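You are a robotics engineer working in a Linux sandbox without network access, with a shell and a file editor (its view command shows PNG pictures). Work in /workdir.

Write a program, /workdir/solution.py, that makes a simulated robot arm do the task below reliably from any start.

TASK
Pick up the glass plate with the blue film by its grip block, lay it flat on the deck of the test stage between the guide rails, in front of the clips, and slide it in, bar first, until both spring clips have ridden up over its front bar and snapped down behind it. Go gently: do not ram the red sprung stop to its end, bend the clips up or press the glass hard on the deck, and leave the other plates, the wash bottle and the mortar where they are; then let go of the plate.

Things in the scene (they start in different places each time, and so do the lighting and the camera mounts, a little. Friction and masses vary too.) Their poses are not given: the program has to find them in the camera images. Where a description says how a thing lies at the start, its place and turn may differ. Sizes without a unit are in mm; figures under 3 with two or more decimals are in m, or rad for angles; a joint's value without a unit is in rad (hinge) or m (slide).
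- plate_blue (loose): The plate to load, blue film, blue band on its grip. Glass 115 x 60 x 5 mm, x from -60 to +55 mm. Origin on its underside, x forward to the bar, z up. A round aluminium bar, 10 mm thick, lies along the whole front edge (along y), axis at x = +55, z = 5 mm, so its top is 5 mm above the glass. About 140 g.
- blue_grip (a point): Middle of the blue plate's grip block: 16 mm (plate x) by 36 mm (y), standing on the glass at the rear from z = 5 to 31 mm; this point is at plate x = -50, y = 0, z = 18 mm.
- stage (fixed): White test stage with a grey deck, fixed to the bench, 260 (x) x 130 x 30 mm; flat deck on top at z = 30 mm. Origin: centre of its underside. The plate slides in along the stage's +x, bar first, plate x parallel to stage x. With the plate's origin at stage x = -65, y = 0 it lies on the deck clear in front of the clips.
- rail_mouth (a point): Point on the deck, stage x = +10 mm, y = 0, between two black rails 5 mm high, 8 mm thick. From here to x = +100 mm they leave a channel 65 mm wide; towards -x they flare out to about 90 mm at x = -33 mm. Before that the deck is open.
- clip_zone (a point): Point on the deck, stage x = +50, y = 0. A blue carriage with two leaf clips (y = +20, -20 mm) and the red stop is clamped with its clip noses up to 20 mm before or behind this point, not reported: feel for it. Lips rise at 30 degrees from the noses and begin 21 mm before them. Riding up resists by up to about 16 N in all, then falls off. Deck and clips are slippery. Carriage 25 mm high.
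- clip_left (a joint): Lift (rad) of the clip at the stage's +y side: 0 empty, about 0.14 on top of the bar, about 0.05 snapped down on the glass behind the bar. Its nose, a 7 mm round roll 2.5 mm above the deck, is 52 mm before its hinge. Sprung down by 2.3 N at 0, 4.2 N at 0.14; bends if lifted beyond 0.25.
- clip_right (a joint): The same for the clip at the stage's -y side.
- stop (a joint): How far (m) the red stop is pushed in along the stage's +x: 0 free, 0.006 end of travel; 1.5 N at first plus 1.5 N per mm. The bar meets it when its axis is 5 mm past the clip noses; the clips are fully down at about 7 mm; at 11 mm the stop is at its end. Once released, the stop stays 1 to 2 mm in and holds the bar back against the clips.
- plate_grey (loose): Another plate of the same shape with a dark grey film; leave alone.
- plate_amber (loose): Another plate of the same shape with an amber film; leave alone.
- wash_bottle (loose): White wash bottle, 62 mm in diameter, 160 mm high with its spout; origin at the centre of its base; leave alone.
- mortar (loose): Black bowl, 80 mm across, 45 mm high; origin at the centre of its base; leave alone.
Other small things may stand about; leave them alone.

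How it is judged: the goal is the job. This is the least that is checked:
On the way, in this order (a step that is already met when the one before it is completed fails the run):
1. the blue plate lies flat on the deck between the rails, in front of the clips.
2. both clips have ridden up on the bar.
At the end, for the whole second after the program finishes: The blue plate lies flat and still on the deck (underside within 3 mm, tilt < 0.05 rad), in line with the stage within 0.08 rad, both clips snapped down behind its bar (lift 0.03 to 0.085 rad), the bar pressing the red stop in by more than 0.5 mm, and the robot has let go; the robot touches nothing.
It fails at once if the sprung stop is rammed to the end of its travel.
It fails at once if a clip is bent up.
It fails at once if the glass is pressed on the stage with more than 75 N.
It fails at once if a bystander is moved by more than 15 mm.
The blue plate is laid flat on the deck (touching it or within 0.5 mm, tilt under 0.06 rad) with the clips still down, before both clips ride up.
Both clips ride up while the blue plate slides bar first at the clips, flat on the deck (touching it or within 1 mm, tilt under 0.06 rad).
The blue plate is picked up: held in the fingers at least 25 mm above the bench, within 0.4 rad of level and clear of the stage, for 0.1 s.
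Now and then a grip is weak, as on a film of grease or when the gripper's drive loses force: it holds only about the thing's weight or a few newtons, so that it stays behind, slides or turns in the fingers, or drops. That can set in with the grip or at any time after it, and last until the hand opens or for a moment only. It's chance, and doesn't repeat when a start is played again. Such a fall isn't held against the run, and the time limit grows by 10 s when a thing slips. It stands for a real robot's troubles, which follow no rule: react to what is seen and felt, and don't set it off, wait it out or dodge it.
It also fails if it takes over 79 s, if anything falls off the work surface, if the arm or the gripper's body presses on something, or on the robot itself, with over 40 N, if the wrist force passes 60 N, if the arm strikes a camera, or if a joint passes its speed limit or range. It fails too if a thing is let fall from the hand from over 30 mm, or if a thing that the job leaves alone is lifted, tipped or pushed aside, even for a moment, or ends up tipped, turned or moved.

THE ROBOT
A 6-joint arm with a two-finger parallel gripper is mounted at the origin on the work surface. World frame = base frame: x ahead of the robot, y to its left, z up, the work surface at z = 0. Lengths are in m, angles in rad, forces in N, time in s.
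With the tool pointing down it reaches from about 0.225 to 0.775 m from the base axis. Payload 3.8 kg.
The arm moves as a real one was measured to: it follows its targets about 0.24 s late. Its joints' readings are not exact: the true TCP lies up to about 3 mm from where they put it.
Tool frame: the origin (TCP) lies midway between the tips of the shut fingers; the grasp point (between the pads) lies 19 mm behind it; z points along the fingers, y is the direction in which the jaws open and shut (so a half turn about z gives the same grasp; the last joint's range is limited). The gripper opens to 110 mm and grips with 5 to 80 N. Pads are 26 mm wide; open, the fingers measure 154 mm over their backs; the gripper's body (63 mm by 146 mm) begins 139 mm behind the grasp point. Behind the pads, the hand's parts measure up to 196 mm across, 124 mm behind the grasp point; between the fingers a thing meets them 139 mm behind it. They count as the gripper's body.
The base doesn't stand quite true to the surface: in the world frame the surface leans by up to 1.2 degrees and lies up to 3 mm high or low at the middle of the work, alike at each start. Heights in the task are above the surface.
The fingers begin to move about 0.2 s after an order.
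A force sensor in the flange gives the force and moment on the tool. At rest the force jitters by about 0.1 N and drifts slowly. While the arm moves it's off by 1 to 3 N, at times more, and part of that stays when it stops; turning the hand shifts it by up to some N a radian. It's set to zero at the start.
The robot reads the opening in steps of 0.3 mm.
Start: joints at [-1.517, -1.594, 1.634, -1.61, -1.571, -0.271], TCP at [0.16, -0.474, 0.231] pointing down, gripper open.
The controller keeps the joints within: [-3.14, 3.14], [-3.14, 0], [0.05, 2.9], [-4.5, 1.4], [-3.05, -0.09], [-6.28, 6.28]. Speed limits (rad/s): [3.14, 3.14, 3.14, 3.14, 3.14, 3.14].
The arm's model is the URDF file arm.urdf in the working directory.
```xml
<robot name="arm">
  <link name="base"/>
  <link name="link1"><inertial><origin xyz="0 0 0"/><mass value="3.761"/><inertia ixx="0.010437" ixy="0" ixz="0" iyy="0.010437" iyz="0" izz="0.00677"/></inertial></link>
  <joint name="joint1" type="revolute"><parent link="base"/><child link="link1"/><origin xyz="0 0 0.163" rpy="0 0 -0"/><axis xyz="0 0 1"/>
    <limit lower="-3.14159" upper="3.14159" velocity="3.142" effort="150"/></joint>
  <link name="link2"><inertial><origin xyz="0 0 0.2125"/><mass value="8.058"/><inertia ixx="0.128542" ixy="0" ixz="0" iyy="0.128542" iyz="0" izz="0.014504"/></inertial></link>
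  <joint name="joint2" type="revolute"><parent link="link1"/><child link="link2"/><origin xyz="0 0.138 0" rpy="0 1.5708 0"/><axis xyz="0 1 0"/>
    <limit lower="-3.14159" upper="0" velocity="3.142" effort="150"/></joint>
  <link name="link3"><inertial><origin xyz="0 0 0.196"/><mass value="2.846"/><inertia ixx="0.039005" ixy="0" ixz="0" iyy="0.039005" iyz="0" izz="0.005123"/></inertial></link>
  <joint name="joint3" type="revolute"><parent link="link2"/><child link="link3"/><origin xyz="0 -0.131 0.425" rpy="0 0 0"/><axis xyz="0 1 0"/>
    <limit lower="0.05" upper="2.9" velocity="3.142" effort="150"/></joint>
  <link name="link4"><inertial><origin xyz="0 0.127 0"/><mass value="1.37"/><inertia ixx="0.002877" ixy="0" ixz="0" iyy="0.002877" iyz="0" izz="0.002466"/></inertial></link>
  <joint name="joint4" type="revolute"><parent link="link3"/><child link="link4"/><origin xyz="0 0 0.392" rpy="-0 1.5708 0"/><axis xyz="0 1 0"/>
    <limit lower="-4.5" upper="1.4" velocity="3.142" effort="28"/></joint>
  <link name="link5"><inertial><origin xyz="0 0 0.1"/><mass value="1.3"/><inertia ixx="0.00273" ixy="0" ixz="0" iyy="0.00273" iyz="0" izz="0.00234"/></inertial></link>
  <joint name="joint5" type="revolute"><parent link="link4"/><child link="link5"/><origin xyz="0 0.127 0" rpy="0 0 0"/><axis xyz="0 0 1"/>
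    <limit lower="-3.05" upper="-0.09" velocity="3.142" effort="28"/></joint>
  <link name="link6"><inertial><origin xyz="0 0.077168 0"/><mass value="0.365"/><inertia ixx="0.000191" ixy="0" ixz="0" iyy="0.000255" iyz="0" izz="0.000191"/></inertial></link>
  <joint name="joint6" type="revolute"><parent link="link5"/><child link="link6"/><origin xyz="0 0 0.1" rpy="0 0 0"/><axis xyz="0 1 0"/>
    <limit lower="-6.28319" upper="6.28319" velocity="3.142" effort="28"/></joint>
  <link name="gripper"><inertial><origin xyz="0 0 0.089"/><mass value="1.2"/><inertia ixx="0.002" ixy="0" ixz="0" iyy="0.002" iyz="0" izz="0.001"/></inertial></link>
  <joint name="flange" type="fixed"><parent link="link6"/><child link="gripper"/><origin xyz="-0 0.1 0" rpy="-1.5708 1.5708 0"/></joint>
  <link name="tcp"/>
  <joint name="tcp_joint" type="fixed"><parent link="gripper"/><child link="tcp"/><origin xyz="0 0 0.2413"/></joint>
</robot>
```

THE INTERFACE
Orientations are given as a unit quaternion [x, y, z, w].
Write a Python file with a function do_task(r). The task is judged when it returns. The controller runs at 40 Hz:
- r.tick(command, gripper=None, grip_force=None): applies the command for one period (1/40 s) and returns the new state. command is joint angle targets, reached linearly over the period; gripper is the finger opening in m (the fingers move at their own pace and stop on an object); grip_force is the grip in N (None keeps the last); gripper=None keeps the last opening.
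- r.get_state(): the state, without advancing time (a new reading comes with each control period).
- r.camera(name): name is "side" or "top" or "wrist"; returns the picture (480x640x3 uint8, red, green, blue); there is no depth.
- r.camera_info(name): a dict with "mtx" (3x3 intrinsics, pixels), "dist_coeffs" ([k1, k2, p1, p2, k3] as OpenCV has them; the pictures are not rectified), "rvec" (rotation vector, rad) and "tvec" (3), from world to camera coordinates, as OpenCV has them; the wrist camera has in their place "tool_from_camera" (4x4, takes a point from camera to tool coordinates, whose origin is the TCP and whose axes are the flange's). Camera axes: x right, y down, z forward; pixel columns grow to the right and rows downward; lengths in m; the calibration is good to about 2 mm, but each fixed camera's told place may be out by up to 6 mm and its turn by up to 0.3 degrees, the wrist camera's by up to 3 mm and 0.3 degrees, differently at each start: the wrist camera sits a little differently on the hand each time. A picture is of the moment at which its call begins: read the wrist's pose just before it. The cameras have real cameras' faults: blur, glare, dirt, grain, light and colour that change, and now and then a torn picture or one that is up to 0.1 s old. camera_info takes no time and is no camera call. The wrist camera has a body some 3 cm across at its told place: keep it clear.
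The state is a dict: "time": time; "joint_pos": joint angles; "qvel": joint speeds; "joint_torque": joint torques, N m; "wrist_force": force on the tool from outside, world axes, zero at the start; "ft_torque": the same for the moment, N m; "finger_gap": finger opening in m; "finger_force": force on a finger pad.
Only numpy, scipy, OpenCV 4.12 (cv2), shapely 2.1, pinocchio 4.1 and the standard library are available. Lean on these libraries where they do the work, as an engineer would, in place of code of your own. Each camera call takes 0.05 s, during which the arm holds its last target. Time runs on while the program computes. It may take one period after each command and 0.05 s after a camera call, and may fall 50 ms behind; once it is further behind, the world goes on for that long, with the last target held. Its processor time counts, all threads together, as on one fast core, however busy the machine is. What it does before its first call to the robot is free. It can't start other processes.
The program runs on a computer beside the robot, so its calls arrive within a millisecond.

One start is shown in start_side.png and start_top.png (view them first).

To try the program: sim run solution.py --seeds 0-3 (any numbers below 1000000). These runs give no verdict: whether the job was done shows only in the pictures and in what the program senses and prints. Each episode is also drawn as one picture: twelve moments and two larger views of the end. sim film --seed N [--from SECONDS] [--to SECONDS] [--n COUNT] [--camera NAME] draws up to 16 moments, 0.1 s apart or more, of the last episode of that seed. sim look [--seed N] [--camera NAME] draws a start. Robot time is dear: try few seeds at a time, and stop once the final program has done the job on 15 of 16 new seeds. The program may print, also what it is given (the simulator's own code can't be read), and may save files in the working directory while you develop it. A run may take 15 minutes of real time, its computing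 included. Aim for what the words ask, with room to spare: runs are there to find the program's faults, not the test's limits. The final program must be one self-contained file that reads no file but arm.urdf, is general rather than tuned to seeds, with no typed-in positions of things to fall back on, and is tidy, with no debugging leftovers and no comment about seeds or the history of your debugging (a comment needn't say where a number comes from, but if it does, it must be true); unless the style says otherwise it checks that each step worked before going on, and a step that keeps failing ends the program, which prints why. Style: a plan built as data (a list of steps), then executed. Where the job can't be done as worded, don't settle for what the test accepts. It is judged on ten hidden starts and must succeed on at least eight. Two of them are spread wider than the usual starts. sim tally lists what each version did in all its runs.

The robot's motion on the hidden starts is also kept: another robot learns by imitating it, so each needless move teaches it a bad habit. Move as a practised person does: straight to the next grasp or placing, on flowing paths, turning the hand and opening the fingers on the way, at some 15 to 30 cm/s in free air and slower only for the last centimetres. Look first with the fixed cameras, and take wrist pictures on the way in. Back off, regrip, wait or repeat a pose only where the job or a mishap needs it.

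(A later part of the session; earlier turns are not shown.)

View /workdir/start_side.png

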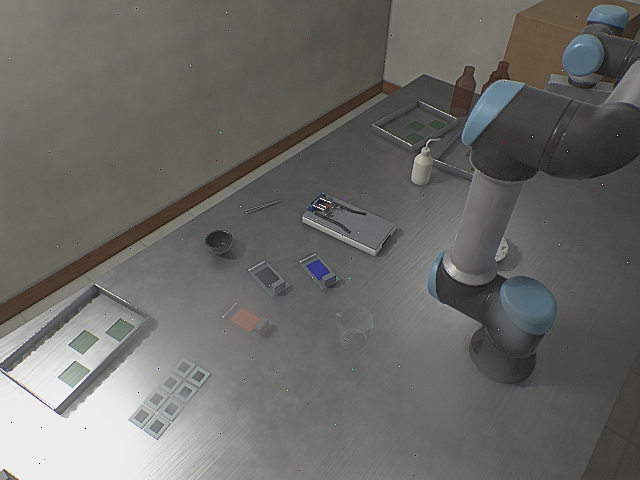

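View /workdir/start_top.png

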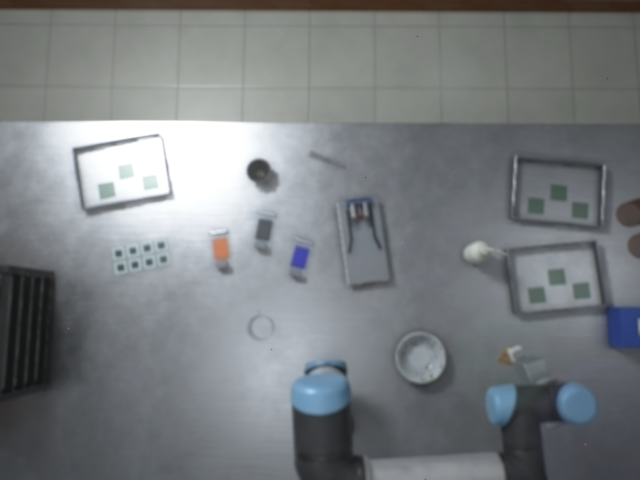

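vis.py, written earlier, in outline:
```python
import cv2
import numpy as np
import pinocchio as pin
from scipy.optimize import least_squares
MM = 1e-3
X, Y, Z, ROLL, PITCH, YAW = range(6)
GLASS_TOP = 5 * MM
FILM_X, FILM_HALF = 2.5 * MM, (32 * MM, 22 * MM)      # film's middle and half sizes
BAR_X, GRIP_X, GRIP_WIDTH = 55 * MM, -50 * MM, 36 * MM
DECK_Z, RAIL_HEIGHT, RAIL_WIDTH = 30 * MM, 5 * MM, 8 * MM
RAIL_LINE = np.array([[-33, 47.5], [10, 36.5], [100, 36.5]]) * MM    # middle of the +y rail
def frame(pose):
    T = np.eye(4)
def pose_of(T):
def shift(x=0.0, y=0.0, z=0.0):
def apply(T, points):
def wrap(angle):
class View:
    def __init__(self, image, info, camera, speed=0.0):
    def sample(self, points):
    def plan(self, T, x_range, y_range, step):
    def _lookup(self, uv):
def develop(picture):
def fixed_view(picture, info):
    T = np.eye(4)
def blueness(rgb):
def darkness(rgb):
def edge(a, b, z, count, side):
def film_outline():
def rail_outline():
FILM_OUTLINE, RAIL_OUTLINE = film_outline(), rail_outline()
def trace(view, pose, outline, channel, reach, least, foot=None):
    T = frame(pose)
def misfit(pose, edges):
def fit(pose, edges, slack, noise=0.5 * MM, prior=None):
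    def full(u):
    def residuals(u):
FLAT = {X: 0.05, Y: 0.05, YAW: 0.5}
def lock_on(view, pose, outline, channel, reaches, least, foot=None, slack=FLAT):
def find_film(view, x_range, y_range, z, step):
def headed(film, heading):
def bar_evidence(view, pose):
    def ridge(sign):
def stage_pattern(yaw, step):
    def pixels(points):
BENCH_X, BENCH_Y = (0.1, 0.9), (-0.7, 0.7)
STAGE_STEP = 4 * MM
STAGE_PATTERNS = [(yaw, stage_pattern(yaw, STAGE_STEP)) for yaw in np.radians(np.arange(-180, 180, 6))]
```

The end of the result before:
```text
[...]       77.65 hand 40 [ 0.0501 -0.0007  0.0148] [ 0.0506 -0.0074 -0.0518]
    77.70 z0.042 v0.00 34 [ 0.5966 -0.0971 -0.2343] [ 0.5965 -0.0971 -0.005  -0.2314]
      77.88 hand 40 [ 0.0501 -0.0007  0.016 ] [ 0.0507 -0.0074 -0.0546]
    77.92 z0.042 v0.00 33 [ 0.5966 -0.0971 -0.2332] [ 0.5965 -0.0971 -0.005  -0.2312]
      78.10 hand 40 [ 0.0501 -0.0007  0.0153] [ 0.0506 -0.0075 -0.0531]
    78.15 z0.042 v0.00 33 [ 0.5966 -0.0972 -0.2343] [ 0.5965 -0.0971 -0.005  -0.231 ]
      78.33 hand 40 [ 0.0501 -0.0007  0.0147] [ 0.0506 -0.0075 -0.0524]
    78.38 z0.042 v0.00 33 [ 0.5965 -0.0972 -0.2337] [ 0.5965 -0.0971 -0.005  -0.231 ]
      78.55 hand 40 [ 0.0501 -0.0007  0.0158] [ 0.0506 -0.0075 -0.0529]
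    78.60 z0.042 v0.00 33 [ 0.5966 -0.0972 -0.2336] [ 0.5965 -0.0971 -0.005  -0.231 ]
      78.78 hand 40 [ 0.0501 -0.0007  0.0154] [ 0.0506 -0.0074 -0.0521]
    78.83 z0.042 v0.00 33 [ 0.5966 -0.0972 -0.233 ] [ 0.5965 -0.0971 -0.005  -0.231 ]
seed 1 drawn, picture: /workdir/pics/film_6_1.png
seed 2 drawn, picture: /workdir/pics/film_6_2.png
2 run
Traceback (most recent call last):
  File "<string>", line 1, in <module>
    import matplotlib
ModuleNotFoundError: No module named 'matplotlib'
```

```bash
cd /workdir; cat > tools.py <<'E'
import pickle,sys,cv2,numpy as np,pinocchio as pin
np.set_printoptions(precision=2,suppress=True,linewidth=200)
m=pin.buildModelFromUrdf('arm.urdf'); d=m.createData(); F=m.getFrameId('tcp')
def fk(q):
    pin.framesForwardKinematics(m,d,np.array(q)); return d.oMf[F].homogeneous.copy()
def load(t): return pickle.load(open(f'data/r{t}.pkl','rb'))
def sheet(D,times,crop=(slice(0,340),slice(100,500)),cols=4,z=1.2):
    P=[p for p in D['pics'] if p[0]=='wrist']; ims=[]
    for t in times:
        p=min(P,key=lambda p:abs(p[1]['time']-t)); im=cv2.resize(p[2][crop][...,::-1],None,fx=z,fy=z,interpolation=cv2.INTER_CUBIC)
        cv2.putText(im,f"{p[1]['time']:.2f}",(5,20),0,.6,(0,255,255),2); ims.append(im)
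    while len(ims)%cols: ims.append(ims[0]*0)
    cv2.imwrite('m.png',np.vstack([np.hstack(ims[i:i+cols]) for i in range(0,len(ims),cols)]))
E
python -c "
from tools import *
from vis import frame
D=load(37479); sheet(D,[5.75,8.5,8.93,9.15,11.3,14.45,17.1,17.8])
S=np.linalg.inv(frame(D['dbg']['stage'])); f0=D['dbg']['f0']; t0=None
for s,c,g in D['log'][::3]:
  if 9.3<s['time']<17.9:
    T=S@fk(s['joint_pos']); C=S@fk(c); f=S[:3,:3]@(s['wrist_force']-f0); tq=S[:3,:3]@s['ft_torque']
    t0=tq if t0 is None else t0
    print('%.2f'%s['time'],T[:3,3]*1e3+[105.5,0,0],(C-T)[:3,3]*1e3,f,tq-t0,'%.1f %.1f'%(s['finger_gap']*1e3,s['finger_force']))
"
```

View /workdir/m.png

```text
9.35 [-9.88  0.73 49.72] [ 0.09 -0.14 -2.69] [-0.23  0.31  0.2 ] [0. 0. 0.] 33.3 50.0
9.43 [-9.88  0.72 48.49] [ 0.09 -0.13 -1.46] [-0.44  0.13 -0.52] [-0.01 -0.    0.  ] 33.3 50.0
9.50 [-9.87  0.71 47.78] [ 0.08 -0.11 -0.75] [ 0.25 -0.23  0.04] [-0.02  0.01  0.02] 33.3 50.0
9.57 [-9.87  0.69 47.39] [ 0.08 -0.1  -0.36] [0.26 0.23 0.55] [-0.01  0.01  0.  ] 33.3 50.0
9.65 [-9.87  0.68 47.17] [ 0.08 -0.09 -0.52] [0.25 0.09 0.59] [-0.01  0.01 -0.  ] 33.3 50.0
9.72 [-9.86  0.68 46.99] [ 0.07 -0.08 -0.71] [0.36 0.04 0.7 ] [ 0.    0.01 -0.  ] 33.3 50.0
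9.80 [-9.85  0.67 46.76] [ 0.06 -0.07 -0.86] [-0.75  0.27  1.14] [0.   0.03 0.  ] 33.3 50.0
9.88 [-9.84  0.66 46.48] [ 0.05 -0.07 -0.95] [-0.61  0.5   0.8 ] [0.01 0.01 0.  ] 33.3 50.0
9.95 [-9.84  0.65 46.17] [ 0.05 -0.06 -1.01] [-0.9   0.2   0.59] [ 0.01 -0.01 -0.  ] 33.3 50.0
10.03 [-9.83  0.65 45.84] [ 0.04 -0.05 -1.05] [-0.74  0.1   0.79] [ 0.02 -0.02  0.01] 33.3 50.0
10.10 [-9.82  0.62 45.5 ] [ 0.03 -0.03 -1.09] [-0.52  0.1   1.02] [ 0.02 -0.02  0.02] 33.3 50.0
10.18 [-9.81  0.61 45.14] [ 0.02 -0.02 -1.11] [-0.01 -0.13  1.85] [ 0.02 -0.01  0.01] 33.3 50.0
10.25 [-9.8  0.6 44.8] [ 0.01 -0.   -1.14] [-0.27 -0.38  1.43] [ 0.02 -0.03  0.01] 33.3 50.0
10.32 [-9.78  0.58 44.44] [-0.01  0.02 -1.16] [-0.38 -0.26  2.29] [ 0.01 -0.03  0.02] 33.3 50.0
10.40 [-9.78  0.56 44.08] [-0.01  0.03 -1.18] [-0.17 -0.07  2.28] [ 0.03 -0.04  0.01] 33.3 50.0
10.47 [-9.77  0.55 43.73] [-0.02  0.05 -1.2 ] [-0.04  0.07  2.6 ] [ 0.03 -0.04 -0.  ] 33.3 50.0
10.55 [-9.76  0.52 43.38] [-0.03  0.07 -1.22] [-0.05  0.21  2.75] [ 0.02 -0.04 -0.01] 33.3 50.0
10.62 [-9.75  0.51 43.02] [-0.04  0.09 -1.24] [-0.06 -0.23  2.46] [ 0.   -0.05  0.  ] 33.3 50.0
10.70 [-9.74  0.49 42.67] [-0.05  0.1  -1.26] [-0.42 -0.08  3.12] [-0.01 -0.04 -0.  ] 33.3 50.0
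10.78 [-9.73  0.47 42.35] [-0.06  0.13  0.32] [-0.58 -0.52  3.06] [-0.03 -0.04 -0.  ] 33.3 50.0
10.85 [-9.74  0.47 42.36] [-0.05  0.12  0.31] [-0.35 -0.08  3.47] [-0.01 -0.04  0.  ] 33.3 50.0
10.93 [-9.72  0.47 42.51] [-0.07  0.13  0.15] [-0.11 -0.44  3.06] [ 0.01 -0.1  -0.01] 33.3 50.0
11.00 [-9.7   0.47 42.63] [-0.09  0.12  0.04] [ 0.03 -0.51  2.85] [-0.   -0.15  0.  ] 33.3 50.0
11.07 [-9.69  0.47 42.7 ] [-0.1   0.12 -0.04] [ 0.36 -0.25  2.83] [ 0.01 -0.18 -0.03] 33.3 50.0
11.15 [-9.68  0.48 42.75] [-0.11  0.12 -0.09] [ 0.33 -0.16  2.35] [-0.01 -0.19 -0.01] 33.3 50.0
11.22 [-9.69  0.48 42.78] [-0.1   0.12 -0.11] [ 0.14 -0.44  2.63] [-0.01 -0.2  -0.03] 33.3 50.0
11.30 [-9.68  0.48 42.79] [-0.11  0.12 -0.12] [ 0.22 -0.25  2.41] [-0.01 -0.21 -0.02] 33.3 50.0
11.43 [-9.67  0.49 42.8 ] [ 0.78  0.1  -0.16] [ 0.59 -0.24  2.58] [-0.02 -0.16 -0.01] 33.3 50.0
11.50 [-9.53  0.51 42.78] [ 1.54  0.07 -0.18] [-0.2  -0.42  2.75] [-0.02 -0.02 -0.01] 33.3 50.0
11.57 [-9.14  0.47 42.78] [ 2.05  0.1  -0.2 ] [-0.18 -0.59  2.49] [-0.06 -0.03 -0.02] 33.3 50.0
11.65 [-8.53  0.44 42.77] [ 2.34  0.12 -0.22] [-0.58 -0.68  2.6 ] [-0.05 -0.03 -0.  ] 33.3 50.0
11.72 [-7.79  0.42 42.75] [ 2.5   0.12 -0.24] [-0.97 -0.64  2.59] [-0.08 -0.04 -0.02] 33.3 50.0
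11.80 [-6.98  0.41 42.73] [ 2.59  0.12 -0.25] [-1.45 -0.5   2.41] [-0.08 -0.04 -0.01] 33.3 50.0
11.88 [-6.13  0.4  42.7 ] [ 2.64  0.13 -0.25] [-1.2  -0.9   2.75] [-0.07 -0.04  0.  ] 33.3 50.0
11.95 [-5.25  0.38 42.68] [ 2.66  0.13 -0.26] [-1.15 -0.89  3.09] [-0.07 -0.01 -0.  ] 33.3 50.0
12.03 [-4.37  0.36 42.65] [ 2.68  0.13 -0.25] [-0.81 -1.1   3.05] [-0.08 -0.02 -0.02] 33.3 50.0
12.10 [-3.47  0.34 42.63] [ 2.68  0.13 -0.25] [-1.01 -0.64  3.06] [-0.09 -0.01 -0.01] 33.3 50.0
12.18 [-2.57  0.31 42.61] [ 2.68  0.14 -0.25] [-1.22 -0.44  2.93] [-0.08 -0.02 -0.03] 33.3 50.0
12.25 [-1.67  0.29 42.59] [ 2.68  0.15 -0.25] [-1.05 -0.2   3.54] [-0.09 -0.02 -0.03] 33.3 50.0
12.32 [-0.77  0.26 42.58] [ 2.68  0.17 -0.25] [-1.13 -0.72  3.73] [-0.09  0.01 -0.01] 33.3 50.0
12.45 [ 0.7   0.24 42.55] [ 2.11  0.18 -0.22] [-1.45 -0.53  4.2 ] [-0.11 -0.   -0.02] 33.3 50.0
12.53 [ 1.43  0.23 42.54] [ 2.28  0.18 -0.21] [-1.46 -0.22  4.43] [-0.11  0.01 -0.03] 33.3 50.0
12.60 [ 2.18  0.22 42.54] [ 2.43  0.19 -0.2 ] [-1.5   0.05  4.42] [-0.1   0.03 -0.03] 33.3 50.0
12.68 [ 2.97  0.2  42.54] [ 2.54  0.21 -0.2 ] [-1.05  0.37  4.75] [-0.09  0.04 -0.03] 33.3 50.0
12.75 [ 3.81  0.18 42.56] [ 2.6   0.23 -0.2 ] [-2.23 -0.18  4.1 ] [-0.12  0.03 -0.02] 33.3 50.0
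12.82 [ 4.67  0.17 42.57] [ 2.64  0.24 -0.21] [-1.46 -0.1   3.87] [-0.11  0.02 -0.01] 33.3 50.0
12.90 [ 5.56  0.18 42.58] [ 2.65  0.24 -0.22] [-0.5  -0.21  3.58] [-0.12 -0.   -0.03] 33.3 50.0
12.97 [ 6.45  0.17 42.58] [ 2.66  0.24 -0.23] [-0.87 -0.87  3.88] [-0.13  0.03 -0.02] 33.3 50.0
13.05 [ 7.35  0.16 42.59] [ 2.66  0.23 -0.24] [-1.6  -0.57  4.46] [-0.12  0.04 -0.03] 33.3 50.0
13.12 [ 8.24  0.14 42.6 ] [ 2.67  0.23 -0.24] [-1.21 -0.58  4.3 ] [-0.13  0.03 -0.03] 33.3 50.0
13.20 [ 9.15  0.13 42.61] [ 2.66  0.24 -0.25] [-2.26 -0.67  4.59] [-0.12  0.07 -0.02] 33.3 50.0
13.28 [10.04  0.12 42.61] [ 2.67  0.23 -0.24] [-1.13 -0.27  4.14] [-0.14  0.06 -0.02] 33.3 50.0
13.35 [10.94  0.11 42.61] [ 2.67  0.23 -0.23] [-0.8  -0.48  4.44] [-0.14  0.05 -0.01] 33.3 50.0
13.47 [12.43  0.09 42.62] [ 2.08  0.25 -0.24] [-1.19 -0.22  4.61] [-0.14  0.06 -0.04] 33.3 50.0
13.55 [13.2   0.07 42.64] [ 2.21  0.25 -0.24] [-0.75 -0.28  4.24] [-0.13  0.07 -0.03] 33.3 50.0
13.62 [13.93  0.06 42.65] [ 2.38  0.26 -0.25] [-1.05 -0.62  3.97] [-0.16  0.07 -0.02] 33.3 50.0
13.70 [14.71  0.05 42.66] [ 2.5   0.25 -0.25] [-1.46 -0.41  3.72] [-0.17  0.08 -0.03] 33.3 50.0
13.78 [15.53  0.03 42.67] [ 2.58  0.26 -0.27] [-0.8  -0.36  3.53] [-0.17  0.07 -0.02] 33.3 50.0
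13.85 [16.4   0.01 42.69] [ 2.61  0.27 -0.28] [-1.21  0.03  3.75] [-0.16  0.07 -0.04] 33.3 50.0
13.93 [17.27 -0.02 42.7 ] [ 2.64  0.3  -0.31] [-2.17 -0.12  3.81] [-0.18  0.26 -0.03] 33.3 50.0
14.00 [17.85 -0.08 42.66] [ 2.96  0.36 -0.26] [-5.76 -0.83  6.2 ] [-0.18  1.57 -0.01] 33.3 50.0
14.07 [18.56 -0.16 42.65] [ 3.15  0.41 -0.2 ] [-5.7  -0.53  6.78] [-0.25  1.51 -0.03] 33.3 50.0
14.15 [19.56 -0.21 42.71] [ 3.05  0.44 -0.21] [-4.6  -1.35  6.56] [-0.28  1.24 -0.02] 33.3 50.0
14.22 [20.5  -0.24 42.77] [ 3.01  0.45 -0.2 ] [-4.33 -1.07  6.87] [-0.3   1.23 -0.03] 33.3 50.0
14.30 [21.4  -0.27 42.82] [ 3.01  0.46 -0.18] [-5.33 -1.37  6.63] [-0.3   1.24 -0.03] 33.3 50.0
14.38 [22.28 -0.3  42.87] [ 3.03  0.45 -0.17] [-5.89 -1.17  6.93] [-0.3   1.34 -0.03] 33.3 50.0
14.45 [23.17 -0.34 42.94] [ 3.04  0.47 -0.18] [-6.39 -0.93  6.87] [-0.31  1.41 -0.04] 33.3 50.0
14.57 [24.55 -0.4  43.04] [ 2.56  0.5  -0.21] [-5.7  -1.01  7.51] [-0.31  1.59 -0.03] 33.3 50.0
14.65 [25.23 -0.42 43.1 ] [ 2.78  0.5  -0.19] [-6.42 -1.19  8.32] [-0.2   1.78 -0.  ] 33.3 50.1
14.72 [25.95 -0.41 43.15] [ 2.96  0.47 -0.15] [-6.71 -0.96  8.77] [-0.08  1.94  0.04] 33.3 50.0
14.80 [26.72 -0.41 43.2 ] [ 3.09  0.44 -0.1 ] [-7.23 -0.62  8.64] [0.   2.05 0.08] 33.3 50.0
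14.88 [27.53 -0.39 43.26] [ 3.18  0.41 -0.06] [-7.49 -0.01  9.03] [0.15 2.2  0.11] 33.3 50.0
14.95 [28.36 -0.39 43.35] [ 3.25  0.41 -0.02] [-8.46  0.13  9.62] [0.24 2.34 0.14] 33.3 50.0
15.03 [29.21 -0.37 43.43] [3.3  0.39 0.02] [-8.62 -0.84  9.8 ] [0.35 2.47 0.21] 33.3 50.0
15.10 [30.07 -0.36 43.54] [3.34 0.38 0.04] [-9.38 -1.15 10.5 ] [0.34 2.56 0.2 ] 33.3 50.1
15.18 [30.93 -0.35 43.65] [3.38 0.35 0.08] [-9.14 -0.14 10.3 ] [0.43 2.69 0.23] 33.3 50.1
15.25 [31.79 -0.34 43.76] [3.42 0.34 0.11] [-9.24  0.59  9.54] [0.5  2.81 0.22] 33.3 50.1
15.32 [32.66 -0.34 43.89] [3.45 0.36 0.11] [-9.69  0.39 10.18] [0.56 2.94 0.25] 33.3 50.1
15.40 [33.51 -0.35 44.02] [3.5  0.37 0.12] [-9.88  0.69 10.96] [0.57 3.1  0.26] 33.3 50.1
15.47 [34.37 -0.34 44.15] [3.54 0.38 0.15] [-10.67   0.13  11.55] [0.6  3.26 0.28] 33.3 50.1
15.60 [35.82 -0.34 44.4 ] [2.99 0.37 0.07] [-10.78   0.29  11.05] [0.65 3.15 0.28] 33.3 50.1
15.68 [36.56 -0.32 44.52] [3.15 0.37 0.1 ] [-11.05   0.7   11.6 ] [0.66 3.26 0.27] 33.3 50.1
15.75 [37.42 -0.31 44.67] [3.19 0.36 0.11] [-9.67  1.65 10.89] [0.68 2.77 0.25] 33.3 50.1
15.82 [38.36 -0.27 44.84] [3.15 0.36 0.1 ] [-8.06  1.59 10.01] [0.66 2.36 0.24] 33.3 50.1
15.90 [39.32 -0.24 45.  ] [3.09 0.35 0.07] [-7.16  1.27  9.39] [0.67 1.98 0.22] 33.3 50.1
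15.97 [40.29 -0.19 45.16] [3.02 0.33 0.05] [-6.28  0.84  9.62] [0.65 1.67 0.2 ] 33.3 50.1
16.05 [41.29 -0.12 45.3 ] [2.92 0.28 0.04] [-5.09  1.13  9.25] [0.69 1.32 0.17] 33.3 50.1
16.12 [42.26 -0.08 45.43] [2.85 0.26 0.02] [-3.83  0.48  8.38] [0.62 1.05 0.17] 33.3 50.1
16.20 [43.22 -0.04 45.55] [2.79 0.22 0.  ] [-3.55  0.89  7.72] [0.56 0.77 0.15] 33.3 50.0
16.27 [44.2   0.   45.66] [ 2.71  0.2  -0.03] [-1.66  1.35  6.59] [0.5  0.46 0.1 ] 33.3 50.0
16.35 [45.18  0.05 45.75] [ 2.63  0.18 -0.06] [-1.23  0.14  5.51] [0.39 0.15 0.1 ] 33.3 50.0
16.43 [46.16  0.09 45.83] [ 2.55  0.16 -0.09] [ 0.19 -0.47  4.78] [ 0.33 -0.17  0.08] 33.3 50.0
16.50 [47.15  0.12 45.89] [ 2.46  0.12 -0.14] [1.18 0.31 3.54] [ 0.25 -0.57  0.06] 33.3 50.0
16.57 [48.18  0.15 45.95] [ 1.43  0.09 -0.2 ] [2.58 0.42 3.15] [ 0.19 -0.88  0.01] 33.3 50.0
16.65 [48.82  0.17 45.94] [ 0.79  0.07 -0.19] [1.43 0.74 3.59] [ 0.19 -0.6  -0.01] 33.3 50.0
16.73 [49.14  0.17 45.92] [ 0.47  0.07 -0.17] [-1.49  0.68  4.66] [0.23 0.13 0.02] 33.3 50.0
16.80 [49.25  0.16 45.9 ] [ 0.36  0.08 -0.15] [-2.67  0.36  4.97] [0.29 0.54 0.  ] 33.3 50.0
16.88 [49.31  0.15 45.9 ] [ 0.3   0.09 -0.15] [-3.33  0.45  5.18] [0.3  0.77 0.02] 33.3 50.0
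16.95 [49.34  0.14 45.89] [ 0.27  0.1  -0.14] [-3.96  0.45  5.39] [0.33 0.89 0.02] 33.3 50.0
17.02 [49.37  0.14 45.9 ] [ 0.24  0.1  -0.15] [-4.09  0.65  5.39] [0.32 0.94 0.04] 33.3 50.0
17.10 [49.38  0.13 45.9 ] [ 0.23  0.11 -0.15] [-3.96  0.8   5.65] [0.34 1.   0.04] 33.3 50.0
17.23 [49.38  0.13 45.89] [ 0.23  0.11 -0.14] [-4.33  0.77  5.52] [0.35 1.06 0.04] 33.3 50.0
17.30 [49.38  0.13 45.9 ] [ 0.23  0.11 -0.15] [-4.39  1.12  5.59] [0.33 1.05 0.03] 33.3 50.0
17.38 [49.44  0.12 45.9 ] [ 0.17  0.12 -0.15] [-1.41  0.04  1.37] [-0.04  0.07 -0.  ] 36.2 0.5
17.45 [49.6   0.22 45.79] [ 0.01  0.02 -0.04] [-0.85  0.53  1.74] [ 0.   -0.05 -0.01] 56.7 0.0
17.52 [49.61  0.23 45.76] [ 0.    0.01 -0.01] [-0.62 -0.    1.75] [-0.03 -0.04 -0.  ] 64.2 0.0
17.60 [49.61  0.23 45.75] [ 0.    0.01 -0.01] [-0.68  0.02  1.72] [-0.01 -0.04 -0.  ] 65.5 0.0
17.68 [49.61  0.24 45.75] [-0.  0. -0.] [-1.2   0.19  1.61] [-0.02 -0.04 -0.01] 65.9 0.0
17.75 [49.61  0.24 45.75] [-0. -0. -0.] [-0.54 -0.17  1.78] [-0.   -0.05 -0.01] 65.9 0.0
17.88 [49.61  0.24 45.75] [-0.    0.    0.01] [-1.06  0.    1.43] [-0.01 -0.04 -0.01] 65.9 0.0
```

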